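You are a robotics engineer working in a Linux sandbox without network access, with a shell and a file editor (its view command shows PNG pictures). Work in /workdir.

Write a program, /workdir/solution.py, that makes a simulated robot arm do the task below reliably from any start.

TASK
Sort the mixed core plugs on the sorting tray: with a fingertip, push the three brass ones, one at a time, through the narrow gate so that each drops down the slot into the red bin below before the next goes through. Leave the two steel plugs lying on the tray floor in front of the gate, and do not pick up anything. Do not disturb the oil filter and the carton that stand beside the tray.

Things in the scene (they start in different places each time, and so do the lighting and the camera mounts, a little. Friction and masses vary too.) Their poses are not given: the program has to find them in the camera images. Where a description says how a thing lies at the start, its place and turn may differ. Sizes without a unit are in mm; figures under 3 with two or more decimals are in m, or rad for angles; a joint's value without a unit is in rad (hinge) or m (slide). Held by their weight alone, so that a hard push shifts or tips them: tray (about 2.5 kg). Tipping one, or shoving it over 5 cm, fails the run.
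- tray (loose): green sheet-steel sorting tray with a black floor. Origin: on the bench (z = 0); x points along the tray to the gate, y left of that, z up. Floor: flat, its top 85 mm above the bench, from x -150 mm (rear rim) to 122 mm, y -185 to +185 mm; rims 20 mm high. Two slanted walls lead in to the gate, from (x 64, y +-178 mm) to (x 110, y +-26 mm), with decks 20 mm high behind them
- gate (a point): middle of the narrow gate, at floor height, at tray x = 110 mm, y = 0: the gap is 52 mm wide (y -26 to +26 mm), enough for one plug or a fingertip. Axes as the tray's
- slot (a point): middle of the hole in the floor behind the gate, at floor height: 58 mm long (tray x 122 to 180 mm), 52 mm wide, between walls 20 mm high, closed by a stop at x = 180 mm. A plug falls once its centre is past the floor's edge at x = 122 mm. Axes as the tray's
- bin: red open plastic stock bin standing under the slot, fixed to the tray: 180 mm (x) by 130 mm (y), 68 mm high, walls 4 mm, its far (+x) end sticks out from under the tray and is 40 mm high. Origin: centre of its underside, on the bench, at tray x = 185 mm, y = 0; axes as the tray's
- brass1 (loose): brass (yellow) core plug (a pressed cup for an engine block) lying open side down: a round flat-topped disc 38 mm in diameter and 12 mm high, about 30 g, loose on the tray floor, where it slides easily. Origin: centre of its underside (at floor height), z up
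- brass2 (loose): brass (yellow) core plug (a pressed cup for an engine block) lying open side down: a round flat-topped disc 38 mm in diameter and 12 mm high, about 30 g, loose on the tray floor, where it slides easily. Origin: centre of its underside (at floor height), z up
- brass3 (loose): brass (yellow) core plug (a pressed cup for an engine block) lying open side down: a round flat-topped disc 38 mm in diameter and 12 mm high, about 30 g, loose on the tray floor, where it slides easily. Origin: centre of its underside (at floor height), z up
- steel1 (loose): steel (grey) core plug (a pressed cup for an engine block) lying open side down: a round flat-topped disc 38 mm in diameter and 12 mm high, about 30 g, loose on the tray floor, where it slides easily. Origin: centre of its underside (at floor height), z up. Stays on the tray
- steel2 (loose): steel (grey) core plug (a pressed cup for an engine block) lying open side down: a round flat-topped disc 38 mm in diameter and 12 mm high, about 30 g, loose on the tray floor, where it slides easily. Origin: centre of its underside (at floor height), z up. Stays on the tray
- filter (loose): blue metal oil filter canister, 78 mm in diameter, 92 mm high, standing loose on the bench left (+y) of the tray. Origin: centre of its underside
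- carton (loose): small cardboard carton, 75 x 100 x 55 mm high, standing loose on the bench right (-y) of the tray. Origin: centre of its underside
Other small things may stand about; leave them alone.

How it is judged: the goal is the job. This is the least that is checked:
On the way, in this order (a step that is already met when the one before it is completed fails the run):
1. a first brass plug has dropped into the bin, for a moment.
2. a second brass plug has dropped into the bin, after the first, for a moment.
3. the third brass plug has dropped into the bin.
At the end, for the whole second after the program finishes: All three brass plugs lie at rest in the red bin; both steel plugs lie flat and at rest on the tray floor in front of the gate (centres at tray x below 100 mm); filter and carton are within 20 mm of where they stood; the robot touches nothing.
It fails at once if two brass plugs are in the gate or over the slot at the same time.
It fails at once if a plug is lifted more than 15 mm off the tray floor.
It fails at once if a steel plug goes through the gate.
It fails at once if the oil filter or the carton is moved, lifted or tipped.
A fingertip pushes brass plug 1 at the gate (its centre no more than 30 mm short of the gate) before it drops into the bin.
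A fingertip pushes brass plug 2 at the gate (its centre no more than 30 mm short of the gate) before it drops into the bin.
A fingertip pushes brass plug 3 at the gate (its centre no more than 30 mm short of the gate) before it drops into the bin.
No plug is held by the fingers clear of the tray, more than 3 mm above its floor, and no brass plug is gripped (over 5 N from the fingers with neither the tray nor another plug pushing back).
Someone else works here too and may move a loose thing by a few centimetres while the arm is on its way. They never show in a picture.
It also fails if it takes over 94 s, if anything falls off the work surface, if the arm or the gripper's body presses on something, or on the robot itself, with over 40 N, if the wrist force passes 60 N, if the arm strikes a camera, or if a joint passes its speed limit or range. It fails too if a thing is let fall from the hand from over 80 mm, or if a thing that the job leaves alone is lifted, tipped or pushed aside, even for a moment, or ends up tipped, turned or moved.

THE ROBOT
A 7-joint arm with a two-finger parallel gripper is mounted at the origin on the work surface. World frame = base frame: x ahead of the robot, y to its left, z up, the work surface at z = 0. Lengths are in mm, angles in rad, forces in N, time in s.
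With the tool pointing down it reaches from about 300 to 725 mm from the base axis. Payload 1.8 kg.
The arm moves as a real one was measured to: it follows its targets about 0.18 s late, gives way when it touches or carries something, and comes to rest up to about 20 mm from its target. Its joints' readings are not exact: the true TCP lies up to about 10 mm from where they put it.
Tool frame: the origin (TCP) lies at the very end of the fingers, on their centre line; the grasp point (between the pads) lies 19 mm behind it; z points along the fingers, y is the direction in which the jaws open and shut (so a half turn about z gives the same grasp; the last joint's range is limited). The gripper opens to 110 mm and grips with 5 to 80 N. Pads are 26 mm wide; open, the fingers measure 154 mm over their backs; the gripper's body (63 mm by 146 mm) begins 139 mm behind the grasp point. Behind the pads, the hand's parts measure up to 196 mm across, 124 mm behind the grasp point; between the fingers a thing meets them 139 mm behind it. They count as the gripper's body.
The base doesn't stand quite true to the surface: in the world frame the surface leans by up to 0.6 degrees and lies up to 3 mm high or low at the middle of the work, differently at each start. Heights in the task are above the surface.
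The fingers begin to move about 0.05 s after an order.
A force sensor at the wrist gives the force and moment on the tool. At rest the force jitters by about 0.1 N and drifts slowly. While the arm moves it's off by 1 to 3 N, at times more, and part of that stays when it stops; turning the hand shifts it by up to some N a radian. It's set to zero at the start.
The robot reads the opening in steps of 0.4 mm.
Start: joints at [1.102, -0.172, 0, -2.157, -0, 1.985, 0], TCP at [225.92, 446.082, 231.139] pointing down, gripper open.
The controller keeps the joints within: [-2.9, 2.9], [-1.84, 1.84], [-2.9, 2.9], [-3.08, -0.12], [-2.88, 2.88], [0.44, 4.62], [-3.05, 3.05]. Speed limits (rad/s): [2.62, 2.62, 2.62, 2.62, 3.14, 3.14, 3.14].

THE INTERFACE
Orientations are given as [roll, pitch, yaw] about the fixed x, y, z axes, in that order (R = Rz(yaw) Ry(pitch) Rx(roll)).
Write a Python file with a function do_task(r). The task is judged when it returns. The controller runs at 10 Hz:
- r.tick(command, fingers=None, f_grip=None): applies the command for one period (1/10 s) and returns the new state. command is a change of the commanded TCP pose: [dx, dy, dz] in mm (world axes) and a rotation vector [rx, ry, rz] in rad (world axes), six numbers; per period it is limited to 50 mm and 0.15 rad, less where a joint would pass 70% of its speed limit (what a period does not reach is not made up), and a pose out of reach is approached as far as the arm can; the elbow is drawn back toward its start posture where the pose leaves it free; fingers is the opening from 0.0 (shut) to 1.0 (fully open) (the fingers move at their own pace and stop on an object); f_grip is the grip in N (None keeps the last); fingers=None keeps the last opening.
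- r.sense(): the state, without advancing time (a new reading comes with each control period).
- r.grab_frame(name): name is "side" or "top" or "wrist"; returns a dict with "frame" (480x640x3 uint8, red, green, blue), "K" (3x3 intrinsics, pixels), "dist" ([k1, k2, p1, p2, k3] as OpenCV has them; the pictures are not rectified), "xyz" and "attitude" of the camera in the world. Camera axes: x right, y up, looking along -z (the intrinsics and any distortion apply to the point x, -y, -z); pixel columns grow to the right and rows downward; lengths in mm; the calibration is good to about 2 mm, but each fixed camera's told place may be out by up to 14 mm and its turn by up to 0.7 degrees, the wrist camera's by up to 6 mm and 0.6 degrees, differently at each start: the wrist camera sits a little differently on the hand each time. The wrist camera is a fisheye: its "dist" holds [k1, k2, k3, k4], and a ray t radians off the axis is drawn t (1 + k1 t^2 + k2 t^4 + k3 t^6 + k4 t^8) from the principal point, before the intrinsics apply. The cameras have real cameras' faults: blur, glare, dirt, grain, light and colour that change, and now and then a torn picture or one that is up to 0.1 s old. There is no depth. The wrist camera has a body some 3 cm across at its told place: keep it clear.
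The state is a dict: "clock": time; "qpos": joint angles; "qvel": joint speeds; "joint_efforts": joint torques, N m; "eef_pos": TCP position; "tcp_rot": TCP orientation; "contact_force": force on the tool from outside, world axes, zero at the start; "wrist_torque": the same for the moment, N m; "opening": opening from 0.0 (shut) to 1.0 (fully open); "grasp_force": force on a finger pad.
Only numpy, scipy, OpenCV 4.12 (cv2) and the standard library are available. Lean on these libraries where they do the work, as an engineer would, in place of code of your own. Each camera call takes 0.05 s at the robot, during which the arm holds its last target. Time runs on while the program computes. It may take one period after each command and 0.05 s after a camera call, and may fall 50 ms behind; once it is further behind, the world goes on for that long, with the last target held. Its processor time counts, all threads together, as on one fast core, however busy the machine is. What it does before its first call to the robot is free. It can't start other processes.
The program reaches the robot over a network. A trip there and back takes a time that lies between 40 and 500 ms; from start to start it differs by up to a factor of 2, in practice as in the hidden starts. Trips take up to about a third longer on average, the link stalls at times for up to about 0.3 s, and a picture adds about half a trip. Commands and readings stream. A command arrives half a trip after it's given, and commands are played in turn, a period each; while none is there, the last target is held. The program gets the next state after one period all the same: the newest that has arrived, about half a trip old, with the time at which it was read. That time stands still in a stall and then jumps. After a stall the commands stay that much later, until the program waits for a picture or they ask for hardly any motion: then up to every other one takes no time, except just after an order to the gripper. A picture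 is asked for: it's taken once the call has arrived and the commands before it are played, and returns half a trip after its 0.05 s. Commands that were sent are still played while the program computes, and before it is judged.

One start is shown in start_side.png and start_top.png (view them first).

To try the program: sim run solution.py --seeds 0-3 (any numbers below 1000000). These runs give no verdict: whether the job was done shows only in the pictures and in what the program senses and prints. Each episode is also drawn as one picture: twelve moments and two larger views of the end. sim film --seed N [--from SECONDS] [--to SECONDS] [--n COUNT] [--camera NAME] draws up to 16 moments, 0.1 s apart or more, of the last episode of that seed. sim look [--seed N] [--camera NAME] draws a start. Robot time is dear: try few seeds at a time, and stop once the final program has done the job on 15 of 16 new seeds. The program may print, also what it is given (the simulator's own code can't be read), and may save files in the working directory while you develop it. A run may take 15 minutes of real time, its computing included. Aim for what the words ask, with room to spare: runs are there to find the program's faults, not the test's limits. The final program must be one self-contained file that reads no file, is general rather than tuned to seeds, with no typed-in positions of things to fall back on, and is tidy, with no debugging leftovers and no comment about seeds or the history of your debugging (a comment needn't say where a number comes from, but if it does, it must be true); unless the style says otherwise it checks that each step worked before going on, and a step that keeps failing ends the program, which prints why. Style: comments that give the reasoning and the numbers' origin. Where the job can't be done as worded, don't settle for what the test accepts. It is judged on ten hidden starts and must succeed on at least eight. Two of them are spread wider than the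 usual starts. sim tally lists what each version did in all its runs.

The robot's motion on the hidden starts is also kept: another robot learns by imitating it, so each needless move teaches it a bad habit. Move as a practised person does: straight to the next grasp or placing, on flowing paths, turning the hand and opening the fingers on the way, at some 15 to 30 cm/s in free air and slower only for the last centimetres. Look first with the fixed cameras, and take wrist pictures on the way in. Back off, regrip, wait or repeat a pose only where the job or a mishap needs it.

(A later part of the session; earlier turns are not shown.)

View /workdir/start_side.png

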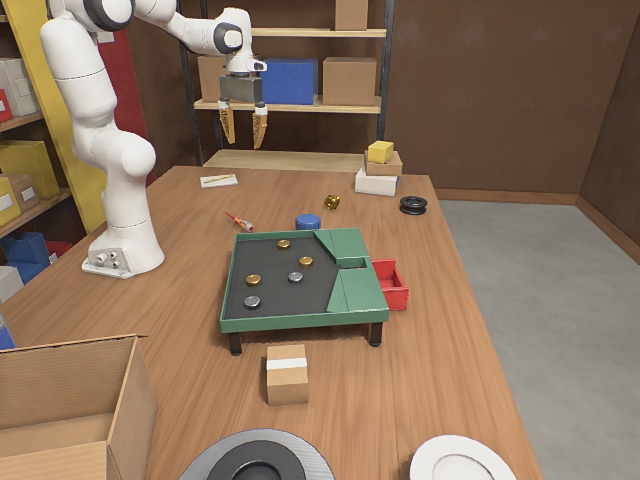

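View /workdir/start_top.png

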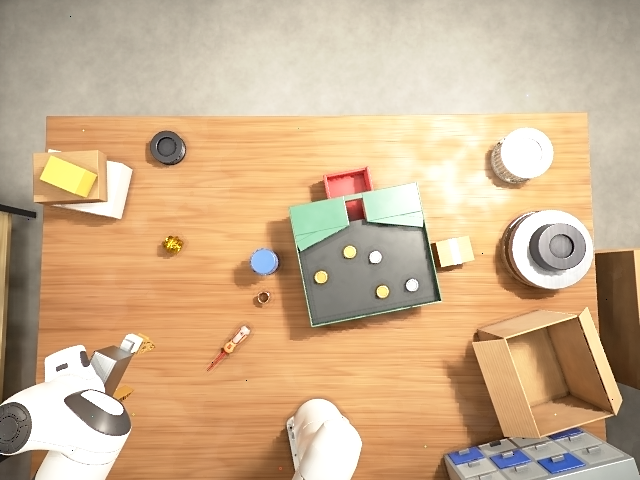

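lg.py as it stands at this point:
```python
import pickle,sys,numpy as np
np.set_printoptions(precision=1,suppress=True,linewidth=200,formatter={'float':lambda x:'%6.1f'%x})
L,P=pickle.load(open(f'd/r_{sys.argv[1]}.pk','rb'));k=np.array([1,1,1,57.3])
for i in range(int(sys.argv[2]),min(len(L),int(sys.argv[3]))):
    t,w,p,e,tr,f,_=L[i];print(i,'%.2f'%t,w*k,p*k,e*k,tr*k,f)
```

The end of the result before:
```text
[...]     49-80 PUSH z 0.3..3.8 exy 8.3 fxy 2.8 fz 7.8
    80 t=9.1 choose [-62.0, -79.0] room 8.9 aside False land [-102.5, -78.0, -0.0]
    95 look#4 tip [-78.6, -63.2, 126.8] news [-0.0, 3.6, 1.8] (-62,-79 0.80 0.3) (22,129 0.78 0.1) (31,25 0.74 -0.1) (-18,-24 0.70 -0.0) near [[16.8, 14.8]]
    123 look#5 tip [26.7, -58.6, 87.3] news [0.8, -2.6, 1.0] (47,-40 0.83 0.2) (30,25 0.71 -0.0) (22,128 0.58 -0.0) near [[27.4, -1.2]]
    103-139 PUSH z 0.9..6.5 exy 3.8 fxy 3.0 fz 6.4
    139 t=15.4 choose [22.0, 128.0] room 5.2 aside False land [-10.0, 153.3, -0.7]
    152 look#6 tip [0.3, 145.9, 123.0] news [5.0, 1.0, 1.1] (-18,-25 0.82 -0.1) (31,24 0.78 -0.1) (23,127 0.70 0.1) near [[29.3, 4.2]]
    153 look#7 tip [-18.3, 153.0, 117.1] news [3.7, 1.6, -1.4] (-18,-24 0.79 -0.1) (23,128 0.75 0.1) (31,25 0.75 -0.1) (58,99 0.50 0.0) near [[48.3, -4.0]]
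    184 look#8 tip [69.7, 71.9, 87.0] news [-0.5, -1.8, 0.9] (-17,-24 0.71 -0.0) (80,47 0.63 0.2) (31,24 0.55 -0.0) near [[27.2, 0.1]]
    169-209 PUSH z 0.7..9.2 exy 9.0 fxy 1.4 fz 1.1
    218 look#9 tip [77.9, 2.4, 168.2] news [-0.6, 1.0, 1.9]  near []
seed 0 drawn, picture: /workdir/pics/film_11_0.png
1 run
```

View /workdir/pics/film_11_0.png

```bash
cd /workdir; python3 lg.py 427555 24 220
```

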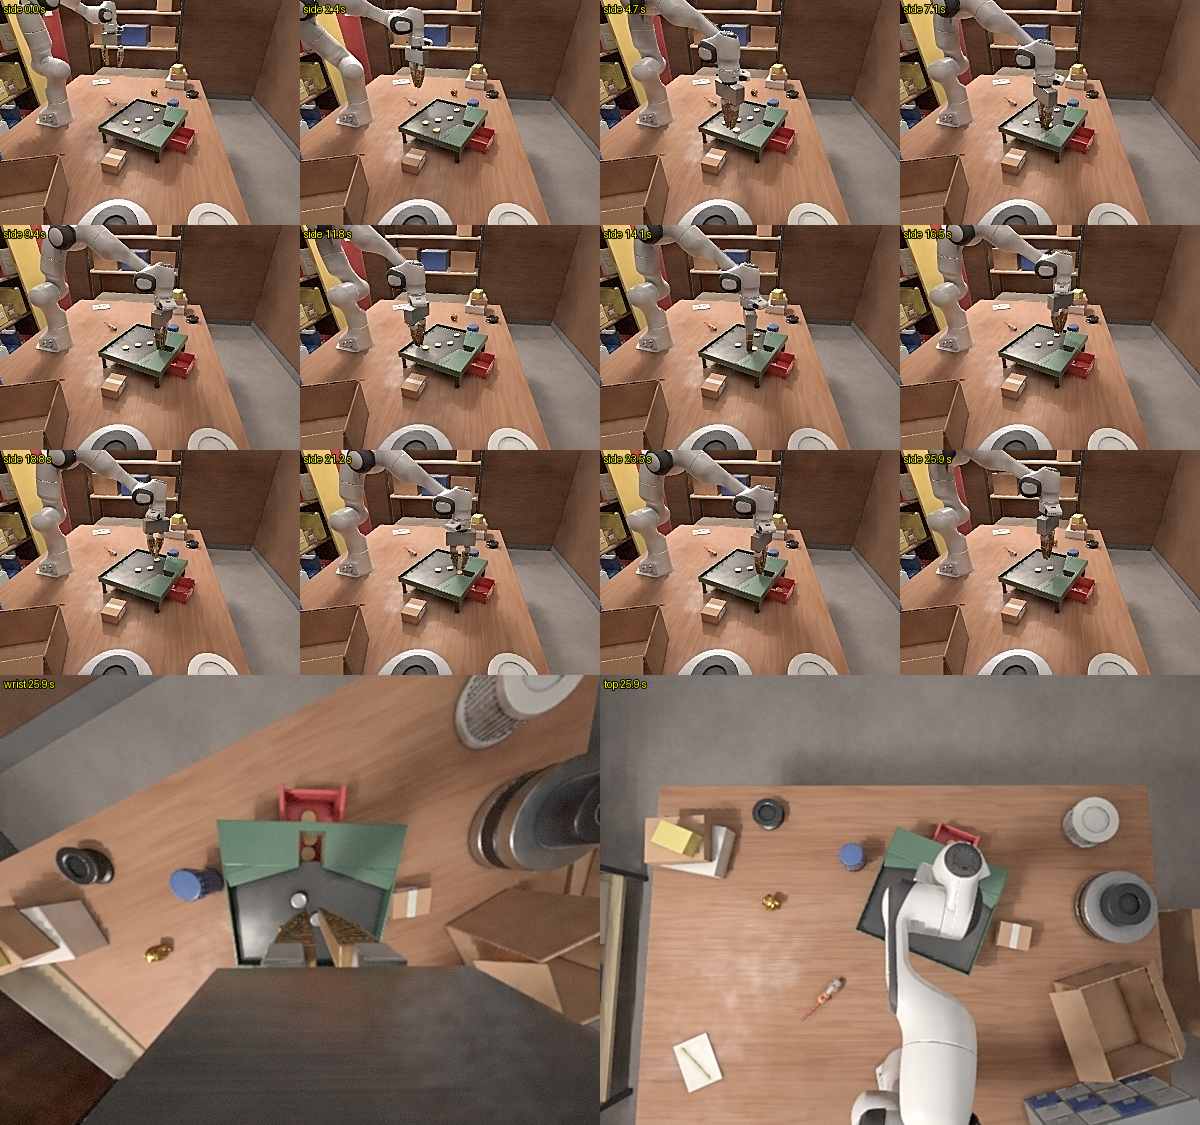

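```text
24 2.96 [ -59.6  -71.6  147.5   70.9] [-123.8  -19.2  165.3   73.1] [   9.8    3.3    1.5   -0.1] [   5.6    4.3    0.1    0.9] [  -0.2    0.0    0.4]
25 3.05 [ -44.0  -87.9  141.6   70.4] [-105.4  -36.3  159.5   72.6] [   8.6    2.2    1.5   -0.2] [   6.8    4.5    0.1    0.8] [  -0.1   -1.0    0.7]
26 3.33 [ -29.9 -102.6  136.0   69.9] [ -58.8  -79.1  144.9   71.0] [   4.3    1.6    1.0   -0.2] [   7.7    5.0    0.4    0.8] [   1.6   -2.9   -0.4]
27 3.42 [ -22.3 -107.5  123.1   70.0] [ -57.5  -77.4  133.8   71.3] [   5.0   -0.5    1.6   -0.2] [   8.8    4.4    1.0    0.7] [  -0.3   -0.7   -0.1]
28 3.52 [ -10.4 -120.7  120.0   69.9] [ -50.8  -79.6  130.9   71.1] [   1.4   -0.4    3.1   -0.1] [   8.0    4.2    2.0    0.7] [   0.5    1.4   -0.6]
29 3.62 [  -0.2 -132.6  118.2   69.8] [ -41.1  -86.0  128.4   70.8] [  -0.6   -2.0    2.0   -0.2] [   7.0    3.4    2.1    0.7] [  -0.2    1.0   -0.9]
30 3.73 [   7.7 -142.1  117.3   69.8] [ -29.1  -98.3  125.9   70.5] [  -1.3   -0.6    0.1   -0.2] [   6.5    3.7    1.3    0.6] [  -0.5    0.2    0.1]
31 3.82 [  12.9 -148.5  117.0   69.9] [ -18.1 -112.2  123.9   70.2] [   0.4   -1.1   -2.0   -0.3] [   7.4    3.7    0.1    0.6] [   1.3   -0.1   -0.1]
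32 3.92 [  14.8 -150.8  117.0   69.9] [  -6.4 -128.3  121.7   70.0] [   2.1   -0.4   -2.8   -0.2] [   8.8    3.8   -0.5    0.5] [   0.1   -0.4   -0.4]
33 4.20 [  14.8 -150.8  117.0   69.9] [   9.4 -148.0  116.7   69.8] [   3.3   -2.9    0.4    0.1] [   9.4    2.4    0.3    0.6] [   0.5   -0.8    0.2]
34 4.46 [  14.8 -150.8  117.0   69.9] [  11.7 -144.7  115.0   70.0] [   0.4   -6.8    2.2   -0.1] [   8.9   -0.0    1.1    0.5] [   0.5    0.3   -0.2]
35 4.56 [  15.7 -153.8  121.0   70.0] [  13.8 -148.3  120.4   70.5] [  -0.1   -7.0    2.1   -0.2] [   8.8   -1.5    1.3    0.5] [  -0.1    0.1    0.0]
36 4.66 [  13.5 -151.5  117.4   69.2] [  14.4 -148.7  120.8   70.5] [  -0.5   -6.4    1.6   -0.1] [   8.6   -2.0    1.3    0.4] [  -0.2   -0.3    0.2]
37 4.76 [  11.4 -149.3  112.4   68.4] [  14.9 -149.7  121.1   70.3] [  -0.5   -5.3    1.4   -0.0] [   8.7   -2.3    1.4    0.5] [  -0.2   -0.4    0.4]
38 4.86 [  10.4 -148.2  106.7   68.0] [  14.6 -150.8  120.5   70.2] [  -0.2   -3.2    0.7   -0.2] [   8.7   -2.6    1.5    0.4] [  -0.2   -0.6    0.3]
39 4.96 [  10.4 -148.2  100.9   68.0] [  13.9 -151.0  118.7   70.1] [  -0.3   -0.9   -0.6   -0.7] [   8.6   -2.4    1.2    0.1] [  -0.4   -0.3    0.6]
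40 5.06 [  10.4 -148.2   95.9   68.0] [  13.6 -150.3  115.4   69.9] [  -1.2    0.7   -1.0   -1.2] [   8.1   -1.8    0.8   -0.3] [  -0.3   -0.6    0.3]
41 5.16 [  10.4 -148.2   92.3   68.0] [  13.9 -149.6  110.4   69.8] [  -2.4    2.1   -1.5   -1.7] [   7.3   -1.1    0.4   -0.7] [  -0.9   -0.6   -0.3]
42 5.25 [  10.4 -148.2   89.8   68.0] [  14.0 -149.3  104.8   69.6] [  -2.8    2.4   -1.7   -1.6] [   6.6   -0.6    0.1   -0.9] [  -0.2   -1.2    0.4]
43 5.36 [  10.4 -148.2   87.3   68.0] [  13.6 -149.4   98.3   69.3] [  -2.5    2.3   -0.9   -1.3] [   6.4   -0.4    0.4   -1.0] [  -0.2   -0.1    0.3]
44 5.45 [  10.4 -148.2   84.8   68.0] [  13.0 -149.5   93.8   68.9] [  -1.9    2.2   -0.5   -0.9] [   6.4   -0.1    0.4   -1.0] [  -0.3   -0.4    0.2]
45 5.56 [  10.4 -148.2   82.3   68.0] [  12.2 -149.4   90.1   68.6] [  -1.2    1.8    0.2   -0.6] [   6.3    0.2    0.5   -1.1] [  -0.0   -0.2    0.4]
46 5.65 [  10.4 -148.2   79.8   68.0] [  11.8 -149.2   87.9   68.5] [  -0.8    1.4    0.1   -0.5] [   6.2    0.4    0.4   -1.2] [  -0.5   -0.2    0.4]
47 5.75 [  10.4 -148.2   77.3   68.0] [  11.5 -149.0   86.0   68.3] [  -0.6    1.1   -0.5   -0.4] [   6.0    0.5    0.1   -1.2] [  -0.1   -0.5    0.3]
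48 5.85 [  10.4 -148.2   74.8   68.0] [  11.5 -148.8   84.3   68.3] [  -0.7    0.9   -1.3   -0.3] [   5.9    0.6   -0.2   -1.3] [  -1.1   -0.3    3.9]
49 5.96 [  10.7 -147.5   88.0   68.0] [  11.6 -148.7   84.7   68.1] [  -0.8    1.0   -3.5   -0.1] [   5.7    0.8   -1.2   -1.2] [  -1.8    0.5    6.4]
50 6.05 [  12.1 -144.2   88.0   68.0] [  11.7 -148.6   84.6   68.1] [  -0.8    0.9   -5.4   -0.1] [   5.6    1.0   -2.9   -1.2] [  -2.3   -0.0    7.8]
51 6.15 [  15.2 -136.4   88.0   68.1] [  12.0 -148.4   85.3   67.9] [  -1.0    1.0   -3.3    0.1] [   5.3    1.3   -2.9   -1.2] [  -1.3   -0.5    2.4]
52 6.25 [  19.4 -125.9   88.0   68.1] [  12.0 -147.1   85.3   67.8] [  -1.5    0.0    0.4    0.2] [   4.9    1.0   -1.3   -1.1] [  -1.1   -1.8    2.1]
53 6.36 [  23.9 -114.8   88.0   68.1] [  12.5 -142.9   85.3   67.8] [  -1.2   -1.3    2.7    0.3] [   4.8    0.3    0.1   -1.1] [  -1.4   -2.4    2.4]
54 6.45 [  28.2 -103.7   88.0   67.7] [  13.3 -135.7   85.8   67.8] [   1.0   -1.9    2.2    0.3] [   5.6   -0.2   -0.2   -1.0] [  -0.9   -1.3    0.5]
55 6.56 [  32.4  -92.4   88.0   66.8] [  15.1 -122.8   86.6   67.9] [   2.7   -4.6    1.6    0.2] [   6.6   -1.6   -0.7   -1.0] [  -1.7   -1.4   -0.2]
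56 6.66 [  36.3  -81.2   88.0   64.9] [  18.7 -110.0   87.5   67.8] [   3.6   -5.6    0.7    0.2] [   7.5   -3.0   -0.6   -1.0] [   0.5    0.0    0.2]
57 6.76 [  40.2  -70.2   88.0   62.3] [  23.8  -98.6   88.2   67.3] [   2.8   -5.5   -0.0    0.3] [   7.5   -4.0   -0.3   -0.9] [  -0.5   -0.3    0.6]
58 6.86 [  44.0  -59.8   88.0   58.9] [  29.8  -88.7   88.2   66.0] [   1.7   -3.6   -0.1    0.6] [   7.4   -4.0   -0.3   -0.7] [  -0.0   -0.4    0.9]
59 6.95 [  47.7  -50.3   88.0   54.9] [  35.6  -80.4   87.8   64.2] [   0.5   -0.8    0.2    0.7] [   7.3   -3.3   -0.4   -0.5] [  -0.5   -0.3    0.8]
60 7.22 [  51.1  -42.0   88.0   50.5] [  51.5  -58.6   87.2   56.8] [  -4.0    5.3    0.7    0.3] [   5.6   -1.3   -0.1   -0.5] [  -0.2   -0.2    1.7]
61 7.33 [  54.0  -35.1   88.0   46.0] [  55.4  -57.7   85.8   55.9] [  -3.4    7.3    0.7   -0.8] [   4.9    0.8    0.1   -0.9] [  -1.2   -0.7    2.9]
62 7.43 [  56.4  -29.5   88.0   41.4] [  57.1  -55.3   86.2   53.0] [  -5.4    6.2    0.4    1.7] [   3.6    1.5    0.1   -0.0] [  -0.8   -1.1    0.8]
63 7.53 [  58.4  -24.8   88.0   36.8] [  58.6  -48.5   86.3   49.0] [  -3.7    6.3    0.3    1.8] [   3.6    2.1   -0.0    0.5] [  -0.3   -0.9    0.6]
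64 7.63 [  60.1  -20.7   88.0   32.3] [  59.4  -38.8   86.5   44.6] [  -4.1    4.7    1.3    2.0] [   2.8    2.6    0.5    1.0] [  -0.4   -0.8    0.4]
65 7.72 [  61.6  -17.0   88.0   27.7] [  59.9  -30.3   86.6   40.9] [  -3.2    1.9    1.4    0.9] [   2.3    2.6    0.9    0.5] [  -0.6   -0.0    0.3]
66 7.83 [  63.1  -13.7   88.0   23.1] [  60.8  -23.4   86.7   36.6] [  -2.8   -0.2    1.3    0.3] [   1.6    2.0    1.1    0.4] [   0.1   -0.2    0.9]
67 7.92 [  64.5  -10.7   88.0   18.5] [  61.7  -19.9   86.8   32.8] [  -2.1   -0.3    1.2   -0.1] [   1.5    1.9    1.1    0.4] [  -0.2    0.2    1.3]
68 8.03 [  66.0   -7.8   88.0   13.9] [  62.8  -17.2   86.9   28.2] [  -1.6    0.2    1.1    0.3] [   1.5    2.2    1.3    0.7] [  -0.0   -0.8   -0.2]
69 8.13 [  67.5   -5.1   88.0    9.4] [  64.1  -14.7   87.0   23.1] [  -0.8    1.0    1.0    0.4] [   1.5    2.9    1.6    0.8] [  -0.2   -1.1    0.1]
70 8.23 [  69.4   -2.7   88.0    5.0] [  65.3  -12.4   87.1   18.5] [  -0.3    1.6    0.9    0.4] [   1.5    3.2    1.8    0.8] [  -0.0   -0.9    0.8]
71 8.33 [  72.5   -1.0   88.0    1.8] [  66.7   -9.8   87.1   14.1] [  -0.1    1.9    0.8    0.2] [   1.5    3.5    1.9    0.7] [   0.2   -2.1    0.5]
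72 8.42 [  77.5   -0.2   88.0    0.3] [  67.9   -7.4   87.3   10.6] [  -0.4    1.6    0.7    0.4] [   1.3    3.6    1.9    0.9] [  -0.2   -1.1    0.5]
73 8.53 [  83.6   -0.0   88.0    0.0] [  70.2   -4.4   87.6    6.4] [  -0.9    1.4    0.4   -0.1] [   1.0    3.8    1.9    0.8] [  -0.1   -0.4   -0.2]
74 8.63 [  90.1   -0.0   88.0    0.0] [  73.3   -2.7   88.0    4.0] [  -1.1    1.8   -0.0   -1.3] [   0.7    4.3    1.8    0.3] [   0.1   -1.6   -0.6]
75 8.73 [  96.4   -0.0   88.0    0.0] [  77.6   -1.5   88.4    2.9] [  -1.0    1.6   -0.5   -2.1] [   0.6    4.6    1.6   -0.5] [   0.5   -0.8    0.5]
76 8.83 [ 101.9    0.0   88.0    0.0] [  82.7   -0.4   88.7    2.4] [  -0.1    0.4   -0.7   -2.3] [   0.9    4.3    1.4   -0.9] [  -0.1   -0.8   -0.2]
77 8.93 [ 105.3    0.0   88.0    0.0] [  88.0   -0.0   88.8    2.0] [   0.3   -0.1   -0.8   -2.0] [   1.1    4.0    1.3   -1.0] [  -0.3   -1.1    0.6]
78 9.03 [ 106.6    0.0   88.0    0.0] [  93.9   -0.2   88.6    1.4] [   0.2    0.1   -0.6   -1.4] [   1.1    4.1    1.2   -1.0] [   0.1   -1.3    0.8]
79 9.13 [ 106.8    0.0   88.0    0.0] [  99.6   -0.4   88.0    0.8] [   0.7    0.2   -0.0   -0.8] [   1.2    4.4    1.4   -1.0] [   0.5   -1.4    0.6]
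80 9.23 [ 106.8    0.0   91.6    0.0] [ 103.6   -0.6   87.3    0.5] [   0.9    0.3    0.7   -0.5] [   1.4    4.5    1.8   -1.1] [  -0.1   -1.1    0.9]
81 9.33 [ 106.8    0.0  100.4    0.0] [ 104.2   -0.5   87.3    0.4] [   2.1   -0.4    0.7   -0.4] [   2.2    4.1    1.9   -1.2] [  -0.2   -1.1    0.6]
82 9.43 [ 106.8    0.0  111.2    0.0] [ 105.5    0.2   88.7    0.3] [   1.0   -0.7   -0.7   -0.3] [   2.2    3.8    1.3   -1.2] [   0.2   -1.2   -0.0]
83 9.53 [ 103.5   -1.2  121.0   -0.0] [ 106.5    1.2   91.8    0.1] [  -0.2   -1.3   -0.9   -0.1] [   1.6    3.5    0.9   -1.2] [   0.3   -1.2   -0.8]
84 9.63 [  91.2   -5.8  126.6   -0.1] [ 108.2    2.3   97.4    0.0] [  -2.2   -1.6    0.3   -0.0] [   0.5    3.2    1.4   -1.2] [   0.9   -1.3    0.3]
85 9.73 [  71.8  -13.1  127.0   -0.3] [ 110.5    3.2  103.8   -0.1] [  -4.6   -1.4    2.0    0.1] [  -1.0    3.1    2.5   -1.1] [   0.7   -1.2   -0.1]
86 9.82 [  47.2  -22.2  127.0   -0.4] [ 110.1    3.0  109.5   -0.2] [  -4.3   -1.3    1.8    0.2] [  -1.5    2.9    3.0   -1.1] [   1.0   -1.0   -0.3]
87 9.93 [  19.4  -32.6  127.0   -0.6] [ 106.0    0.8  116.3   -0.3] [  -2.8   -0.8    3.7    0.3] [  -1.1    3.0    4.0   -1.0] [   1.7   -0.9    0.4]
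88 10.03 [  -9.6  -43.4  126.8   -0.8] [  92.8   -4.7  119.7   -0.6] [  -0.7   -0.3    6.3    0.5] [  -0.2    3.1    5.4   -0.9] [   2.4    0.1   -0.4]
89 10.13 [ -37.7  -53.9  125.3   -1.0] [  69.5  -14.2  121.5   -0.9] [  -0.2    0.4    5.5    0.6] [  -0.0    3.3    6.2   -0.7] [   1.8   -0.8   -1.3]
90 10.22 [ -63.1  -63.3  122.8   -1.2] [  43.9  -24.5  123.1   -1.1] [   0.4    1.0    3.9    0.6] [  -0.3    3.6    6.3   -0.6] [  -0.6   -0.3    0.5]
91 10.33 [ -83.7  -71.0  120.1   -1.4] [  12.2  -36.8  125.3   -1.2] [  -1.0    1.5    1.6    0.5] [  -1.2    4.0    5.7   -0.6] [   1.1   -1.7   -0.5]
92 10.43 [ -97.5  -76.1  117.9   -1.5] [ -15.1  -46.6  126.8   -1.3] [  -0.2    1.1   -0.3    0.5] [  -1.2    4.0    4.9   -0.6] [   0.5   -1.2    0.6]
93 10.53 [-102.5  -78.0  117.0   -1.5] [ -43.7  -56.2  127.2   -1.4] [   0.6   -0.0   -2.4    0.4] [  -0.4    3.6    4.1   -0.5] [  -0.1   -1.6    1.2]
94 10.84 [-102.5  -78.0  117.0   -1.5] [-103.4  -72.9  121.9   -1.6] [  -0.1   -5.2   -4.6    0.1] [  -0.8    1.5    2.5   -0.5] [  -1.2   -1.5   -0.6]
95 10.94 [-102.7  -75.7  117.0   -0.8] [-107.9  -69.5  123.9   -1.7] [   2.9   -6.6   -4.3    0.1] [   0.4   -0.4    1.6   -0.5] [   0.8    0.2    0.5]
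96 11.05 [-102.8  -78.2  111.2    0.6] [-108.1  -69.2  123.6   -1.7] [   3.0   -7.0   -4.1    0.0] [   1.0   -1.5    1.3   -0.5] [   1.9    0.5    0.6]
97 11.15 [-102.8  -79.5  103.7    1.3] [-107.2  -70.0  122.7   -1.7] [   2.4   -5.9   -3.2    0.1] [   1.4   -1.8    1.2   -0.5] [   1.2    0.5    0.8]
98 11.25 [-102.8  -79.5  103.7    1.3] [-106.2  -72.3  120.0   -1.2] [   2.0   -4.2   -2.1    0.1] [   1.4   -1.9    1.0   -0.4] [   1.4    0.6    1.4]
99 11.34 [-102.8  -79.5  103.7    1.3] [-105.4  -74.6  115.4   -0.6] [   1.6   -3.2   -1.0    0.5] [   1.3   -2.2    1.1   -0.3] [   1.2    0.4    0.7]
100 11.45 [-102.8  -79.5   96.1    1.3] [-105.7  -77.0  109.7   -0.3] [   2.0   -2.8   -1.5    1.2] [   1.9   -2.8    0.6    0.2] [   1.2   -0.0   -0.2]
101 11.54 [-102.8  -79.5   90.3    1.3] [-105.7  -78.1  106.9   -0.2] [   2.2   -2.6   -3.1    1.5] [   2.6   -3.5   -0.5    0.5] [   1.3    0.0    0.4]
102 11.65 [-102.8  -79.5   88.0    1.3] [-104.5  -78.5  103.7    0.0] [   1.1   -1.6   -0.0    1.3] [   2.6   -3.5    0.2    0.7] [   1.6    0.4    1.7]
103 11.75 [-102.0  -79.5   88.0    1.3] [-103.6  -78.9   99.2    0.4] [   0.5   -0.9   -0.7    1.0] [   2.2   -3.3    0.2    0.7] [   1.6   -0.3    1.1]
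104 11.85 [ -98.4  -79.5   88.0    1.4] [-103.3  -79.6   94.0    0.7] [   0.6   -0.2   -1.4    0.6] [   2.3   -3.0   -0.1    0.6] [   1.1   -0.0    0.8]
105 11.95 [ -90.0  -79.4   88.0    1.5] [-103.3  -80.3   90.4    1.0] [   0.9    0.5   -1.7    0.4] [   2.7   -2.9   -0.9    0.7] [   2.0    0.1    0.2]
106 12.04 [ -78.7  -79.7   88.0    2.2] [-102.9  -80.8   88.7    1.1] [   1.1    0.9   -0.7    0.2] [   3.2   -2.8   -0.8    0.8] [   1.2    0.3    0.5]
107 12.15 [ -66.9  -80.1   88.0    3.7] [-100.4  -81.1   88.2    1.3] [   1.5    1.1   -0.2    0.1] [   3.5   -2.6   -0.5    0.8] [   1.1    0.6    0.4]
108 12.25 [ -55.5  -80.8   88.0    6.4] [ -94.2  -81.5   89.2    1.8] [   1.6    1.5   -1.2   -0.4] [   3.6   -2.1   -0.8    0.6] [   0.7    1.3    0.6]
109 12.35 [ -45.3  -81.6   88.0   10.3] [ -83.9  -82.1   90.6    3.0] [   1.6    2.0   -2.6   -1.1] [   3.9   -1.6   -1.9    0.1] [   1.5    1.0    0.5]
110 12.45 [ -37.1  -82.3   88.0   14.7] [ -71.3  -82.8   91.5    5.1] [   2.0    2.2   -3.5   -1.9] [   4.4   -1.2   -3.0   -0.4] [   0.1    0.6    1.7]
111 12.55 [ -30.3  -82.8   88.0   19.3] [ -58.8  -83.7   91.3    8.1] [   2.3    2.3   -3.3   -2.2] [   5.0   -0.8   -3.4   -0.9] [   1.3    1.1    1.6]
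112 12.65 [ -24.2  -82.9   88.0   23.9] [ -47.8  -84.3   89.8   11.7] [   2.5    1.9   -1.8   -1.7] [   5.5   -0.6   -3.0   -1.0] [   1.6    0.6    1.3]
113 12.75 [ -18.1  -82.5   88.0   28.5] [ -38.9  -84.5   87.7   15.5] [   1.8    1.7    0.4   -1.2] [   5.6   -0.3   -2.3   -1.0] [   0.6    0.1    1.5]
114 12.84 [ -11.5  -81.1   88.0   33.0] [ -31.7  -84.5   85.9   19.2] [   0.9    1.6    2.1   -0.7] [   5.4   -0.0   -1.5   -1.0] [  -2.5    1.8    6.4]
115 12.95 [  -3.8  -78.2   88.0   37.3] [ -24.1  -84.0   86.5   23.7] [  -0.2    1.3    1.5   -0.3] [   5.1    0.2   -1.7   -1.1] [   1.0    0.2    1.4]
116 13.04 [   5.1  -73.1   88.0   40.8] [ -17.1  -83.4   86.8   27.8] [  -1.0    1.4    1.2    0.3] [   4.8    0.5   -1.7   -0.9] [   1.4    0.3    1.4]
117 13.15 [  14.2  -66.1   88.0   42.8] [  -8.5  -81.6   86.5   32.4] [  -2.6    1.6    1.4    0.6] [   4.0    0.9   -1.3   -0.7] [   1.5    0.2    0.7]
118 13.25 [  22.9  -58.2   88.0   43.0] [   0.0  -78.0   86.3   36.2] [  -2.6    1.6    1.6    1.5] [   3.4    1.2   -0.7   -0.2] [   1.0    0.7    0.8]
119 13.35 [  31.0  -49.9   88.0   42.0] [   8.4  -72.5   86.1   39.0] [  -2.3    1.1    1.8    2.0] [   3.2    1.3   -0.3    0.3] [   1.7    0.5    1.1]
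120 13.45 [  38.6  -42.0   88.0   40.0] [  16.7  -65.3   86.2   40.5] [  -1.6    0.7    1.8    2.2] [   3.2    1.3   -0.1    0.8] [   0.9    1.4    1.7]
121 13.55 [  45.5  -34.7   88.0   37.5] [  24.6  -57.4   86.3   41.2] [  -0.9    0.4    1.7    1.7] [   3.1    1.3    0.1    0.9] [   1.0    1.5    0.8]
122 13.81 [  51.8  -28.1   88.0   34.3] [  43.3  -40.0   86.4   40.0] [  -1.6    1.6    1.5   -1.0] [   2.4    2.0    0.6    0.3] [   1.3    0.8    1.2]
123 13.92 [  57.3  -22.2   88.0   30.5] [  48.0  -39.8   86.4   39.1] [  -0.6    2.8    2.5   -2.0] [   2.5    2.9    1.4   -0.4] [  -0.3    0.5    2.5]
124 14.02 [  61.9  -17.1   88.0   26.2] [  50.0  -38.2   87.0   37.1] [  -3.1    2.2    1.9    0.0] [   1.4    3.2    1.5    0.1] [   0.2    0.2    1.2]
125 14.12 [  65.2  -13.0   88.0   21.7] [  54.4  -33.0   87.8   33.8] [  -0.8    2.6    1.1    0.1] [   1.8    3.5    1.4    0.5] [   1.2    0.2    1.3]
126 14.21 [  67.3   -9.6   88.0   17.1] [  58.2  -25.9   88.0   30.1] [  -0.6    2.7    0.1    1.0] [   1.9    4.0    1.0    0.9] [   1.7    0.7    1.1]
127 14.32 [  68.8   -6.8   88.0   12.5] [  62.0  -17.7   87.9   25.7] [   0.1    0.6    0.1    0.5] [   2.2    3.8    1.2    0.6] [   1.2    1.1    1.2]
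128 14.42 [  69.8   -4.2   88.0    8.0] [  64.8  -11.9   87.5   21.6] [  -0.1   -1.2    0.5    0.1] [   1.8    3.0    1.6    0.4] [   1.8    0.8    0.8]
129 14.52 [  71.3   -2.1   88.0    4.0] [  67.0   -7.7   87.0   17.4] [  -0.8   -2.2    1.0    0.2] [   1.4    2.2    2.0    0.5] [   1.5    1.2    1.2]
130 14.62 [  74.3   -0.7   88.0    1.3] [  68.7   -4.5   86.6   12.9] [  -1.1   -2.3    1.4    0.1] [   1.1    2.0    2.2    0.7] [   1.2    0.3    1.0]
131 14.72 [  79.4   -0.1   88.0    0.2] [  70.2   -2.5   86.7    8.7] [  -1.2   -1.7    1.2   -0.2] [   1.0    2.0    2.3    0.6] [   1.2    0.1    0.8]
132 14.82 [  85.6   -0.0   88.0    0.0] [  72.2   -1.4   87.2    5.5] [  -1.6   -0.6    0.7   -0.6] [   0.7    2.3    2.3    0.2] [   0.8    0.8    1.0]
133 14.92 [  92.1   -0.0   88.0    0.0] [  75.3   -1.0   88.0    3.6] [  -1.8    0.7   -0.0   -1.4] [   0.3    2.7    2.1   -0.3] [   1.0    0.1    0.3]
134 15.02 [  98.3    0.0   88.0    0.0] [  79.8   -1.1   88.7    2.5] [  -1.0    1.4   -0.8   -2.1] [   0.2    3.0    1.8   -0.8] [   0.6   -0.0    0.2]
135 15.12 [ 103.3    0.0   88.0    0.0] [  85.4   -1.1   89.2    1.9] [   0.1    1.1   -1.2   -1.9] [   0.7    3.1    1.5   -1.0] [   1.1    0.5    1.0]
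136 15.22 [ 105.9    0.0   88.0    0.0] [  91.2   -0.8   89.2    1.4] [  -0.0    0.9   -1.2   -1.4] [   0.7    3.1    1.3   -1.1] [   1.5    0.4    0.7]
137 15.32 [ 106.7    0.0   88.0    0.0] [  96.7   -0.2   88.7    0.9] [   0.4    0.0   -0.7   -0.9] [   0.7    2.9    1.4   -1.1] [   1.2    0.1    0.7]
138 15.42 [ 106.8    0.0   88.0    0.0] [ 101.3    0.5   87.9    0.6] [   0.2   -0.7    0.1   -0.6] [   0.6    2.6    1.6   -1.2] [   1.2   -0.0    1.3]
139 15.52 [ 106.8    0.0   91.9    0.0] [ 104.3    1.2   86.9    0.4] [   0.5   -1.5    1.2   -0.4] [   0.8    2.1    2.1   -1.3] [   1.2    0.1    0.8]
140 15.62 [ 106.8    0.0  101.3    0.0] [ 105.6    1.3   86.2    0.3] [   0.3   -1.6    1.8   -0.3] [   0.9    1.9    2.6   -1.3] [   1.1    0.7    2.0]
141 15.71 [ 106.8    0.0  112.6    0.0] [ 105.9    1.2   87.4    0.3] [   0.4   -1.5    0.7   -0.3] [   1.0    1.7    2.3   -1.3] [   1.6    0.6    0.7]
142 15.81 [ 103.2    4.7  122.3   -1.2] [ 107.1    1.0   90.9    0.1] [  -0.6   -0.8   -0.1   -0.1] [   0.6    1.8    1.9   -1.3] [   1.1    0.3    0.4]
143 15.90 [  92.7   18.5  127.0   -4.6] [ 109.0    0.9   96.7    0.0] [  -2.3    0.1    0.1   -0.0] [  -0.4    2.0    2.0   -1.3] [   1.8    0.2    0.1]
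144 16.02 [  77.2   38.8  127.0   -9.6] [ 110.6    2.0  106.7   -0.9] [  -4.2   -0.3    1.3    0.9] [  -1.7    1.9    2.7   -0.9] [   1.5   -1.0    0.9]
145 16.11 [  58.8   63.1  127.0  -15.5] [ 108.7    6.6  114.4   -3.0] [  -5.1   -2.3    3.1    2.4] [  -2.9    0.8    4.0   -0.0] [   1.3   -1.7    1.4]
146 16.22 [  39.2   88.7  126.7  -21.8] [ 102.0   22.2  121.4   -7.2] [  -9.8   -1.3    4.8    3.0] [  -5.7    0.6    5.2    0.7] [   2.2   -2.7    1.3]
147 16.31 [  20.6  113.1  124.5  -27.8] [  89.0   44.1  123.7  -11.6] [ -12.5   -2.2    2.9    2.5] [  -8.9    0.3    5.1    0.9] [   2.1   -2.4    1.4]
148 16.40 [   4.9  133.7  121.2  -32.9] [  69.7   70.5  124.2  -16.3] [ -12.5   -4.4    2.5    1.2] [ -11.3   -1.0    5.1    0.6] [   0.4   -1.4    1.7]
149 16.52 [  -6.0  148.0  118.3  -36.4] [  40.4  104.1  124.0  -22.3] [  -9.4   -4.7    1.8   -1.3] [ -12.1   -2.3    5.6   -0.1] [   1.3    2.0    1.6]
150 16.62 [ -10.0  153.3  117.0  -37.7] [  15.5  128.0  123.4  -27.0] [  -4.3   -3.1   -0.6   -3.3] [ -11.9   -2.5    5.1   -1.2] [   0.8    1.3    0.1]
151 16.92 [ -10.0  153.3  117.0  -37.7] [ -21.0  152.9  118.9  -35.7] [  10.3   -4.0   -1.6   -2.0] [  -7.4   -4.2    4.6   -1.6] [   0.7    0.8    0.4]
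152 17.19 [ -10.0  153.3  117.0  -37.7] [ -21.2  149.8  118.3  -37.5] [  11.7   -1.3   -0.9   -0.2] [  -4.2   -4.0    4.5   -1.3] [   1.2   -0.3    0.8]
153 17.29 [  -6.6  154.9  113.5  -38.8] [ -17.3  151.2  116.9  -37.7] [  11.5   -1.0   -1.0    0.1] [  -2.5   -3.8    4.3   -1.2] [  -0.2    0.1   -0.0]
154 17.39 [  -7.0  154.9  108.4  -40.9] [ -16.6  150.8  117.0  -38.0] [  11.0   -0.4   -1.1    0.4] [  -1.7   -3.4    4.2   -1.0] [   0.1    0.1   -0.0]
155 17.49 [  -7.2  154.9  101.8  -42.0] [ -15.5  150.3  117.1  -38.6] [  10.2    0.5   -1.2    1.0] [  -0.1   -3.4    3.9   -0.8] [  -0.1    0.1   -0.3]
156 17.59 [  -7.2  154.9  101.8  -42.0] [ -14.2  150.2  116.7  -40.0] [   9.0    1.2   -2.4    1.4] [   1.8   -3.1    3.1   -0.4] [  -0.3    0.4    0.1]
157 17.69 [  -7.2  154.9  101.8  -42.0] [ -12.9  150.8  113.9  -41.1] [   7.3    1.3   -3.2    1.1] [   2.9   -2.9    2.2   -0.3] [  -0.6    0.4    0.2]
158 17.79 [  -7.2  154.9  101.8  -42.0] [ -12.3  151.2  109.7  -41.6] [   6.4    1.3   -3.7    0.2] [   3.5   -2.6    1.5   -0.6] [  -0.2   -0.0    0.1]
159 17.89 [  -7.2  154.9  101.8  -42.0] [ -12.0  151.4  106.0  -41.6] [   6.0    1.3   -4.0   -0.4] [   4.4   -2.4    0.8   -0.9] [   0.1    0.8   -0.2]
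160 17.98 [  -7.2  154.9  101.8  -42.0] [ -11.9  151.5  103.8  -41.6] [   5.7    1.3   -1.8   -0.4] [   5.6   -2.2    1.1   -0.9] [  -0.4    0.4   -0.1]
161 18.09 [  -7.2  154.9  101.8  -42.0] [ -11.7  151.6  102.5  -41.6] [   5.4    1.2   -0.5   -0.4] [   6.7   -2.0    1.5   -0.8] [  -0.3    0.1    0.2]
162 18.18 [  -7.2  154.9  101.8  -42.0] [ -11.5  151.7  102.0  -41.8] [   5.2    1.2   -0.1   -0.3] [   7.5   -1.7    1.5   -0.8] [  -0.1   -0.0   -0.2]
163 18.29 [  -7.2  154.9  101.8  -42.0] [ -11.4  151.8  101.9  -41.9] [   5.0    1.2    0.1   -0.1] [   8.3   -1.5    1.3   -0.9] [  -0.1    0.1   -0.0]
164 18.38 [  -7.2  154.9  101.8  -42.0] [ -11.1  152.0  102.0  -41.9] [   4.7    1.2   -0.1   -0.1] [   9.0   -1.3    1.1   -1.0] [  -0.2    0.2    0.2]
165 18.48 [  -7.2  154.9  101.8  -42.0] [ -10.3  152.4  102.3  -41.9] [   3.9    1.1   -0.4   -0.1] [   9.6   -1.2    1.0   -1.0] [  -0.2   -0.1   -0.1]
166 18.59 [  -7.2  154.9   95.1  -42.0] [  -9.4  152.9  102.5  -41.9] [   2.8    0.9   -0.6   -0.1] [   9.8   -1.0    1.0   -1.0] [  -0.3    0.3    0.4]
167 18.69 [  -7.2  154.9   90.0  -42.0] [  -8.8  153.3  102.3  -41.9] [   2.1    0.9   -0.5   -0.1] [  10.0   -0.9    0.9   -1.0] [  -0.3    0.2   -0.0]
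168 18.77 [  -7.2  154.9   88.0  -42.0] [  -8.4  153.5  101.8  -42.0] [   1.7    0.8    0.0   -0.0] [  10.2   -0.7    1.0   -1.0] [  -0.3    0.1    0.6]
169 18.89 [  -6.7  154.4   88.0  -42.0] [  -7.7  154.0   98.5  -42.0] [   0.9    0.7   -1.4   -0.0] [  10.2   -0.6    0.4   -1.0] [   0.1    0.2    0.5]
170 18.99 [  -4.0  152.2   88.0  -42.3] [  -7.0  154.4   93.8  -42.0] [   0.1    0.6   -1.7   -0.0] [  10.1   -0.6   -0.1   -1.0] [  -0.2   -0.3   -0.2]
171 19.09 [   2.3  147.4   88.0  -43.8] [  -6.9  154.5   89.3  -42.0] [  -0.1    0.5   -0.9   -0.0] [  10.0   -0.5   -0.1   -1.0] [  -0.3   -0.2   -0.6]
172 19.18 [  10.8  141.5   88.0  -46.9] [  -6.8  154.2   86.8  -42.1] [   0.1    0.3    1.2    0.0] [  10.1   -0.5    0.9   -0.9] [  -0.6    0.4    0.1]
173 19.29 [  19.6  134.8   88.0  -50.9] [  -5.0  153.2   86.6  -42.5] [   0.2   -0.7    1.4    0.2] [  10.2   -0.9    1.4   -0.9] [  -1.0    0.9    0.1]
174 19.39 [  28.1  127.0   88.0  -54.4] [   0.1  149.9   87.5  -43.9] [  -0.1   -1.1    0.5    0.6] [  10.1   -1.2    1.0   -0.6] [  -0.6    0.9   -0.4]
175 19.48 [  35.9  118.4   88.0  -57.2] [   7.4  144.5   88.1  -46.3] [  -0.2   -0.7   -0.1    0.6] [  10.0   -1.2    0.5   -0.5] [  -1.0    0.4   -0.3]
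176 19.58 [  42.8  109.6   88.0  -59.5] [  17.5  137.2   88.5  -49.6] [  -0.6   -0.3   -0.5   -0.2] [   9.8   -1.0    0.3   -0.8] [   0.1    0.5   -0.4]
177 19.68 [  49.0  100.9   88.0  -61.5] [  28.2  128.8   88.4  -52.7] [  -1.6    0.3   -0.5   -1.0] [   9.2   -0.8    0.6   -1.3] [  -0.5    0.9   -0.8]
178 19.79 [  54.5   92.5   88.0  -63.4] [  38.8  118.8   87.7  -55.7] [  -2.8    0.8    0.2   -1.5] [   8.4   -0.6    0.8   -1.7] [  -0.6    0.3   -0.2]
179 19.89 [  59.4   84.3   88.0  -65.2] [  47.2  109.3   86.8  -58.1] [  -3.8    1.0    1.1   -1.6] [   7.4   -0.4    1.2   -1.9] [  -1.0   -0.4   -0.1]
180 19.98 [  63.8   76.4   88.0  -66.7] [  53.8  100.8   86.0  -60.2] [  -4.5    1.9    1.8   -1.4] [   6.4    0.2    1.6   -2.0] [  -0.2   -0.5   -0.0]
181 20.08 [  67.7   68.7   88.0  -68.0] [  59.8   92.6   85.7  -62.5] [  -5.0    1.8    2.1   -0.9] [   5.4    0.6    2.1   -2.1] [  -0.4    0.3   -0.3]
182 20.19 [  71.2   61.3   88.0  -69.1] [  65.1   84.3   86.0  -64.8] [  -5.2    1.4    1.8   -0.5] [   4.4    0.7    2.4   -2.2] [  -0.3    0.0    0.6]
183 20.52 [  74.3   54.0   88.0  -69.6] [  75.3   60.7   86.4  -69.3] [  -3.5    2.1    1.4    0.2] [   3.3    1.6    2.9   -2.1] [  -0.9   -0.9    0.1]
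184 20.62 [  76.7   46.9   88.0  -69.2] [  75.7   56.4   87.3  -69.6] [  -3.4    4.7    1.3    0.6] [   2.7    3.3    3.1   -1.8] [  -0.2    0.1   -0.2]
185 20.72 [  78.2   40.3   88.0  -67.3] [  76.3   54.6   87.3  -69.9] [  -3.3    3.5    1.3    0.7] [   2.3    3.7    3.3   -1.7] [  -0.5    0.3   -0.4]
186 20.82 [  78.6   34.8   88.0  -63.8] [  77.5   51.1   87.3  -70.3] [  -2.9    1.9    1.3    0.8] [   1.9    3.2    3.5   -1.5] [  -0.7    0.2   -0.2]
187 20.92 [  78.1   30.8   88.0  -59.4] [  78.9   46.4   87.2  -69.8] [  -1.9    1.4    0.7    0.6] [   1.7    3.1    3.5   -1.5] [  -1.0    0.1   -0.6]
188 21.02 [  77.2   27.8   88.0  -54.9] [  80.6   40.9   87.2  -67.5] [  -2.4    1.1    0.7    0.1] [   1.1    3.6    3.7   -1.6] [  -0.7    0.3    0.0]
189 21.12 [  76.1   25.3   88.0  -50.3] [  82.2   35.5   87.1  -64.1] [  -3.4    1.3    0.8   -0.1] [   0.1    4.2    3.8   -1.7] [   0.2    0.2   -0.2]
190 21.21 [  75.0   23.0   88.0  -45.7] [  83.2   31.9   87.0  -60.3] [  -4.5    2.0    0.8   -0.4] [  -1.1    4.7    4.0   -1.8] [  -0.2   -0.7    0.5]
191 21.32 [  74.0   20.8   88.0  -41.1] [  83.7   29.6   86.8  -55.6] [  -6.1    1.7    1.0   -0.6] [  -2.6    4.8    4.2   -1.9] [  -0.8    0.3   -0.0]
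192 21.42 [  73.0   18.6   88.0  -36.6] [  83.5   28.7   86.3  -51.3] [  -7.6    0.4    1.4   -0.4] [  -4.3    4.4    4.6   -2.0] [  -0.4    0.6    0.9]
193 21.51 [  72.2   16.3   88.0  -32.0] [  82.9   28.1   86.0  -47.2] [  -8.4   -0.7    1.7   -0.7] [  -5.9    3.8    5.0   -2.1] [  -0.1    0.2    1.0]
194 21.61 [  71.5   14.0   88.0  -27.4] [  81.7   27.1   86.1  -42.8] [  -8.8   -1.9    1.6   -0.6] [  -7.4    3.3    5.2   -2.2] [   0.3    0.7    0.4]
195 21.71 [  70.9   11.7   88.0  -22.8] [  79.4   25.0   86.2  -38.3] [  -7.6   -2.5    1.6   -0.5] [  -8.3    2.8    5.4   -2.3] [   0.2    0.2    0.3]
196 21.81 [  70.6    9.4   88.0  -18.2] [  76.6   21.8   86.4  -33.8] [  -5.5   -2.4    1.4   -0.4] [  -8.6    2.5    5.6   -2.3] [   0.4    0.7    0.1]
197 21.92 [  70.4    7.0   88.0  -13.6] [  73.6   17.7   86.5  -29.0] [  -3.0   -2.0    1.4    0.2] [  -8.5    2.3    5.9   -2.1] [   0.1    0.8    1.1]
198 22.02 [  70.4    4.7   88.0   -9.1] [  71.2   13.9   86.8  -24.5] [  -0.7   -1.3    1.2    0.3] [  -8.1    2.2    6.1   -2.0] [   0.1    0.7   -0.2]
199 22.12 [  71.0    2.5   88.0   -4.8] [  69.6   10.5   87.2  -19.9] [   0.8   -0.8    0.9    0.3] [  -7.7    2.2    6.2   -2.0] [   0.4    0.1   -0.0]
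200 22.15 [  73.2    0.8   88.0   -1.6] [  69.2    9.5   87.3  -18.4] [   1.1   -0.7    0.7    0.3] [  -7.5    2.1    6.2   -2.0] [  -0.1    0.6   -0.5]
201 22.15 [  77.9    0.1   88.0   -0.3] [  69.2    9.5   87.3  -18.4] [   1.1   -0.7    0.7    0.3] [  -7.5    2.1    6.2   -2.0] [  -0.1    0.6   -0.5]
202 22.41 [  84.0    0.0   88.0   -0.0] [  69.5    3.6   88.2   -7.6] [   1.0   -0.6   -0.2    0.7] [  -7.4    1.9    6.0   -1.7] [   0.0    0.6   -0.1]
203 22.51 [  90.5    0.0   88.0   -0.0] [  69.9    2.2   88.2   -5.7] [   1.6   -0.9   -0.1    2.0] [  -6.9    1.6    6.0   -1.0] [   0.1    0.7    0.2]
204 22.62 [  96.8    0.0   88.0    0.0] [  70.1    1.3   88.2   -4.3] [   3.5   -2.2   -0.0    2.9] [  -5.7    0.9    6.1   -0.1] [  -0.3    0.6    0.2]
205 22.72 [ 102.1    0.0   88.0    0.0] [  71.3    0.7   88.9   -3.5] [   5.9   -3.2   -0.7    3.2] [  -3.8    0.0    5.8    0.5] [  -0.1    0.7   -0.2]
206 22.81 [ 105.4    0.0   88.0    0.0] [  74.5    0.4   90.9   -3.0] [   7.6   -3.7   -2.6    3.0] [  -2.0   -0.7    4.8    0.7] [  -0.6    1.0   -0.3]
207 22.91 [ 106.6    0.0   88.0    0.0] [  80.7    0.5   93.1   -2.4] [   7.3   -3.7   -4.8    2.4] [  -1.2   -1.2    3.2    0.7] [  -0.5    1.2    0.8]
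208 23.01 [ 106.8    0.0   88.0    0.0] [  87.7    0.5   94.2   -1.7] [   7.3   -3.7   -5.9    1.7] [  -0.5   -1.5    1.8    0.6] [  -0.7    1.3    0.2]
209 23.11 [ 106.8    0.0   96.0    0.0] [  94.2    0.3   93.9   -1.0] [   8.1   -3.9   -5.6    1.0] [   1.0   -2.3    1.2    0.8] [  -0.2    0.9    0.4]
210 23.22 [ 106.8    0.0  115.1    0.0] [  99.9    0.3   92.5   -0.6] [   5.9   -2.9   -4.2    0.6] [   2.0   -2.8    1.1    1.0] [   0.2    0.8    0.4]
211 23.32 [ 106.8    0.0  137.9    0.0] [ 103.4    0.5   90.4   -0.4] [   3.0   -1.8   -2.3    0.4] [   1.9   -2.8    1.2    1.1] [   0.4    0.7   -0.3]
212 23.42 [  98.8    0.0  157.0    0.0] [ 104.8    0.7   90.6   -0.4] [   1.5   -1.4    1.5    0.4] [   1.3   -2.8    2.5    1.0] [   0.1    1.0   -1.4]
213 23.52 [  79.8    0.0  165.0    0.0] [ 106.2    1.0   97.3   -0.2] [   0.1   -1.1    2.6    0.2] [   0.7   -2.8    3.3    1.0] [  -0.3    1.8   -1.8]
214 23.61 [  57.0    0.0  165.0    0.0] [ 109.2    1.6  110.2   -0.1] [  -2.9   -0.4    3.2    0.1] [  -0.6   -2.7    3.8    0.9] [   1.1    0.8   -1.5]
215 23.71 [  38.0    0.0  165.0    0.0] [ 110.7    1.8  129.5    0.0] [  -4.4   -0.1    1.8   -0.0] [  -1.5   -2.7    3.4    0.9] [   0.6    0.1    0.8]
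216 23.80 [  30.0    0.0  165.0    0.0] [ 106.8    1.6  147.0    0.1] [  -4.5    0.3    0.9   -0.1] [  -2.0   -2.6    2.8    0.9] [   2.1    0.8    0.8]
217 24.06 [  30.0    0.0  165.0    0.0] [  63.7    0.6  167.6    0.9] [  -2.4    0.4   -2.7   -0.9] [  -1.8   -2.5    1.7    0.6] [  -0.8    1.5   -0.3]
```

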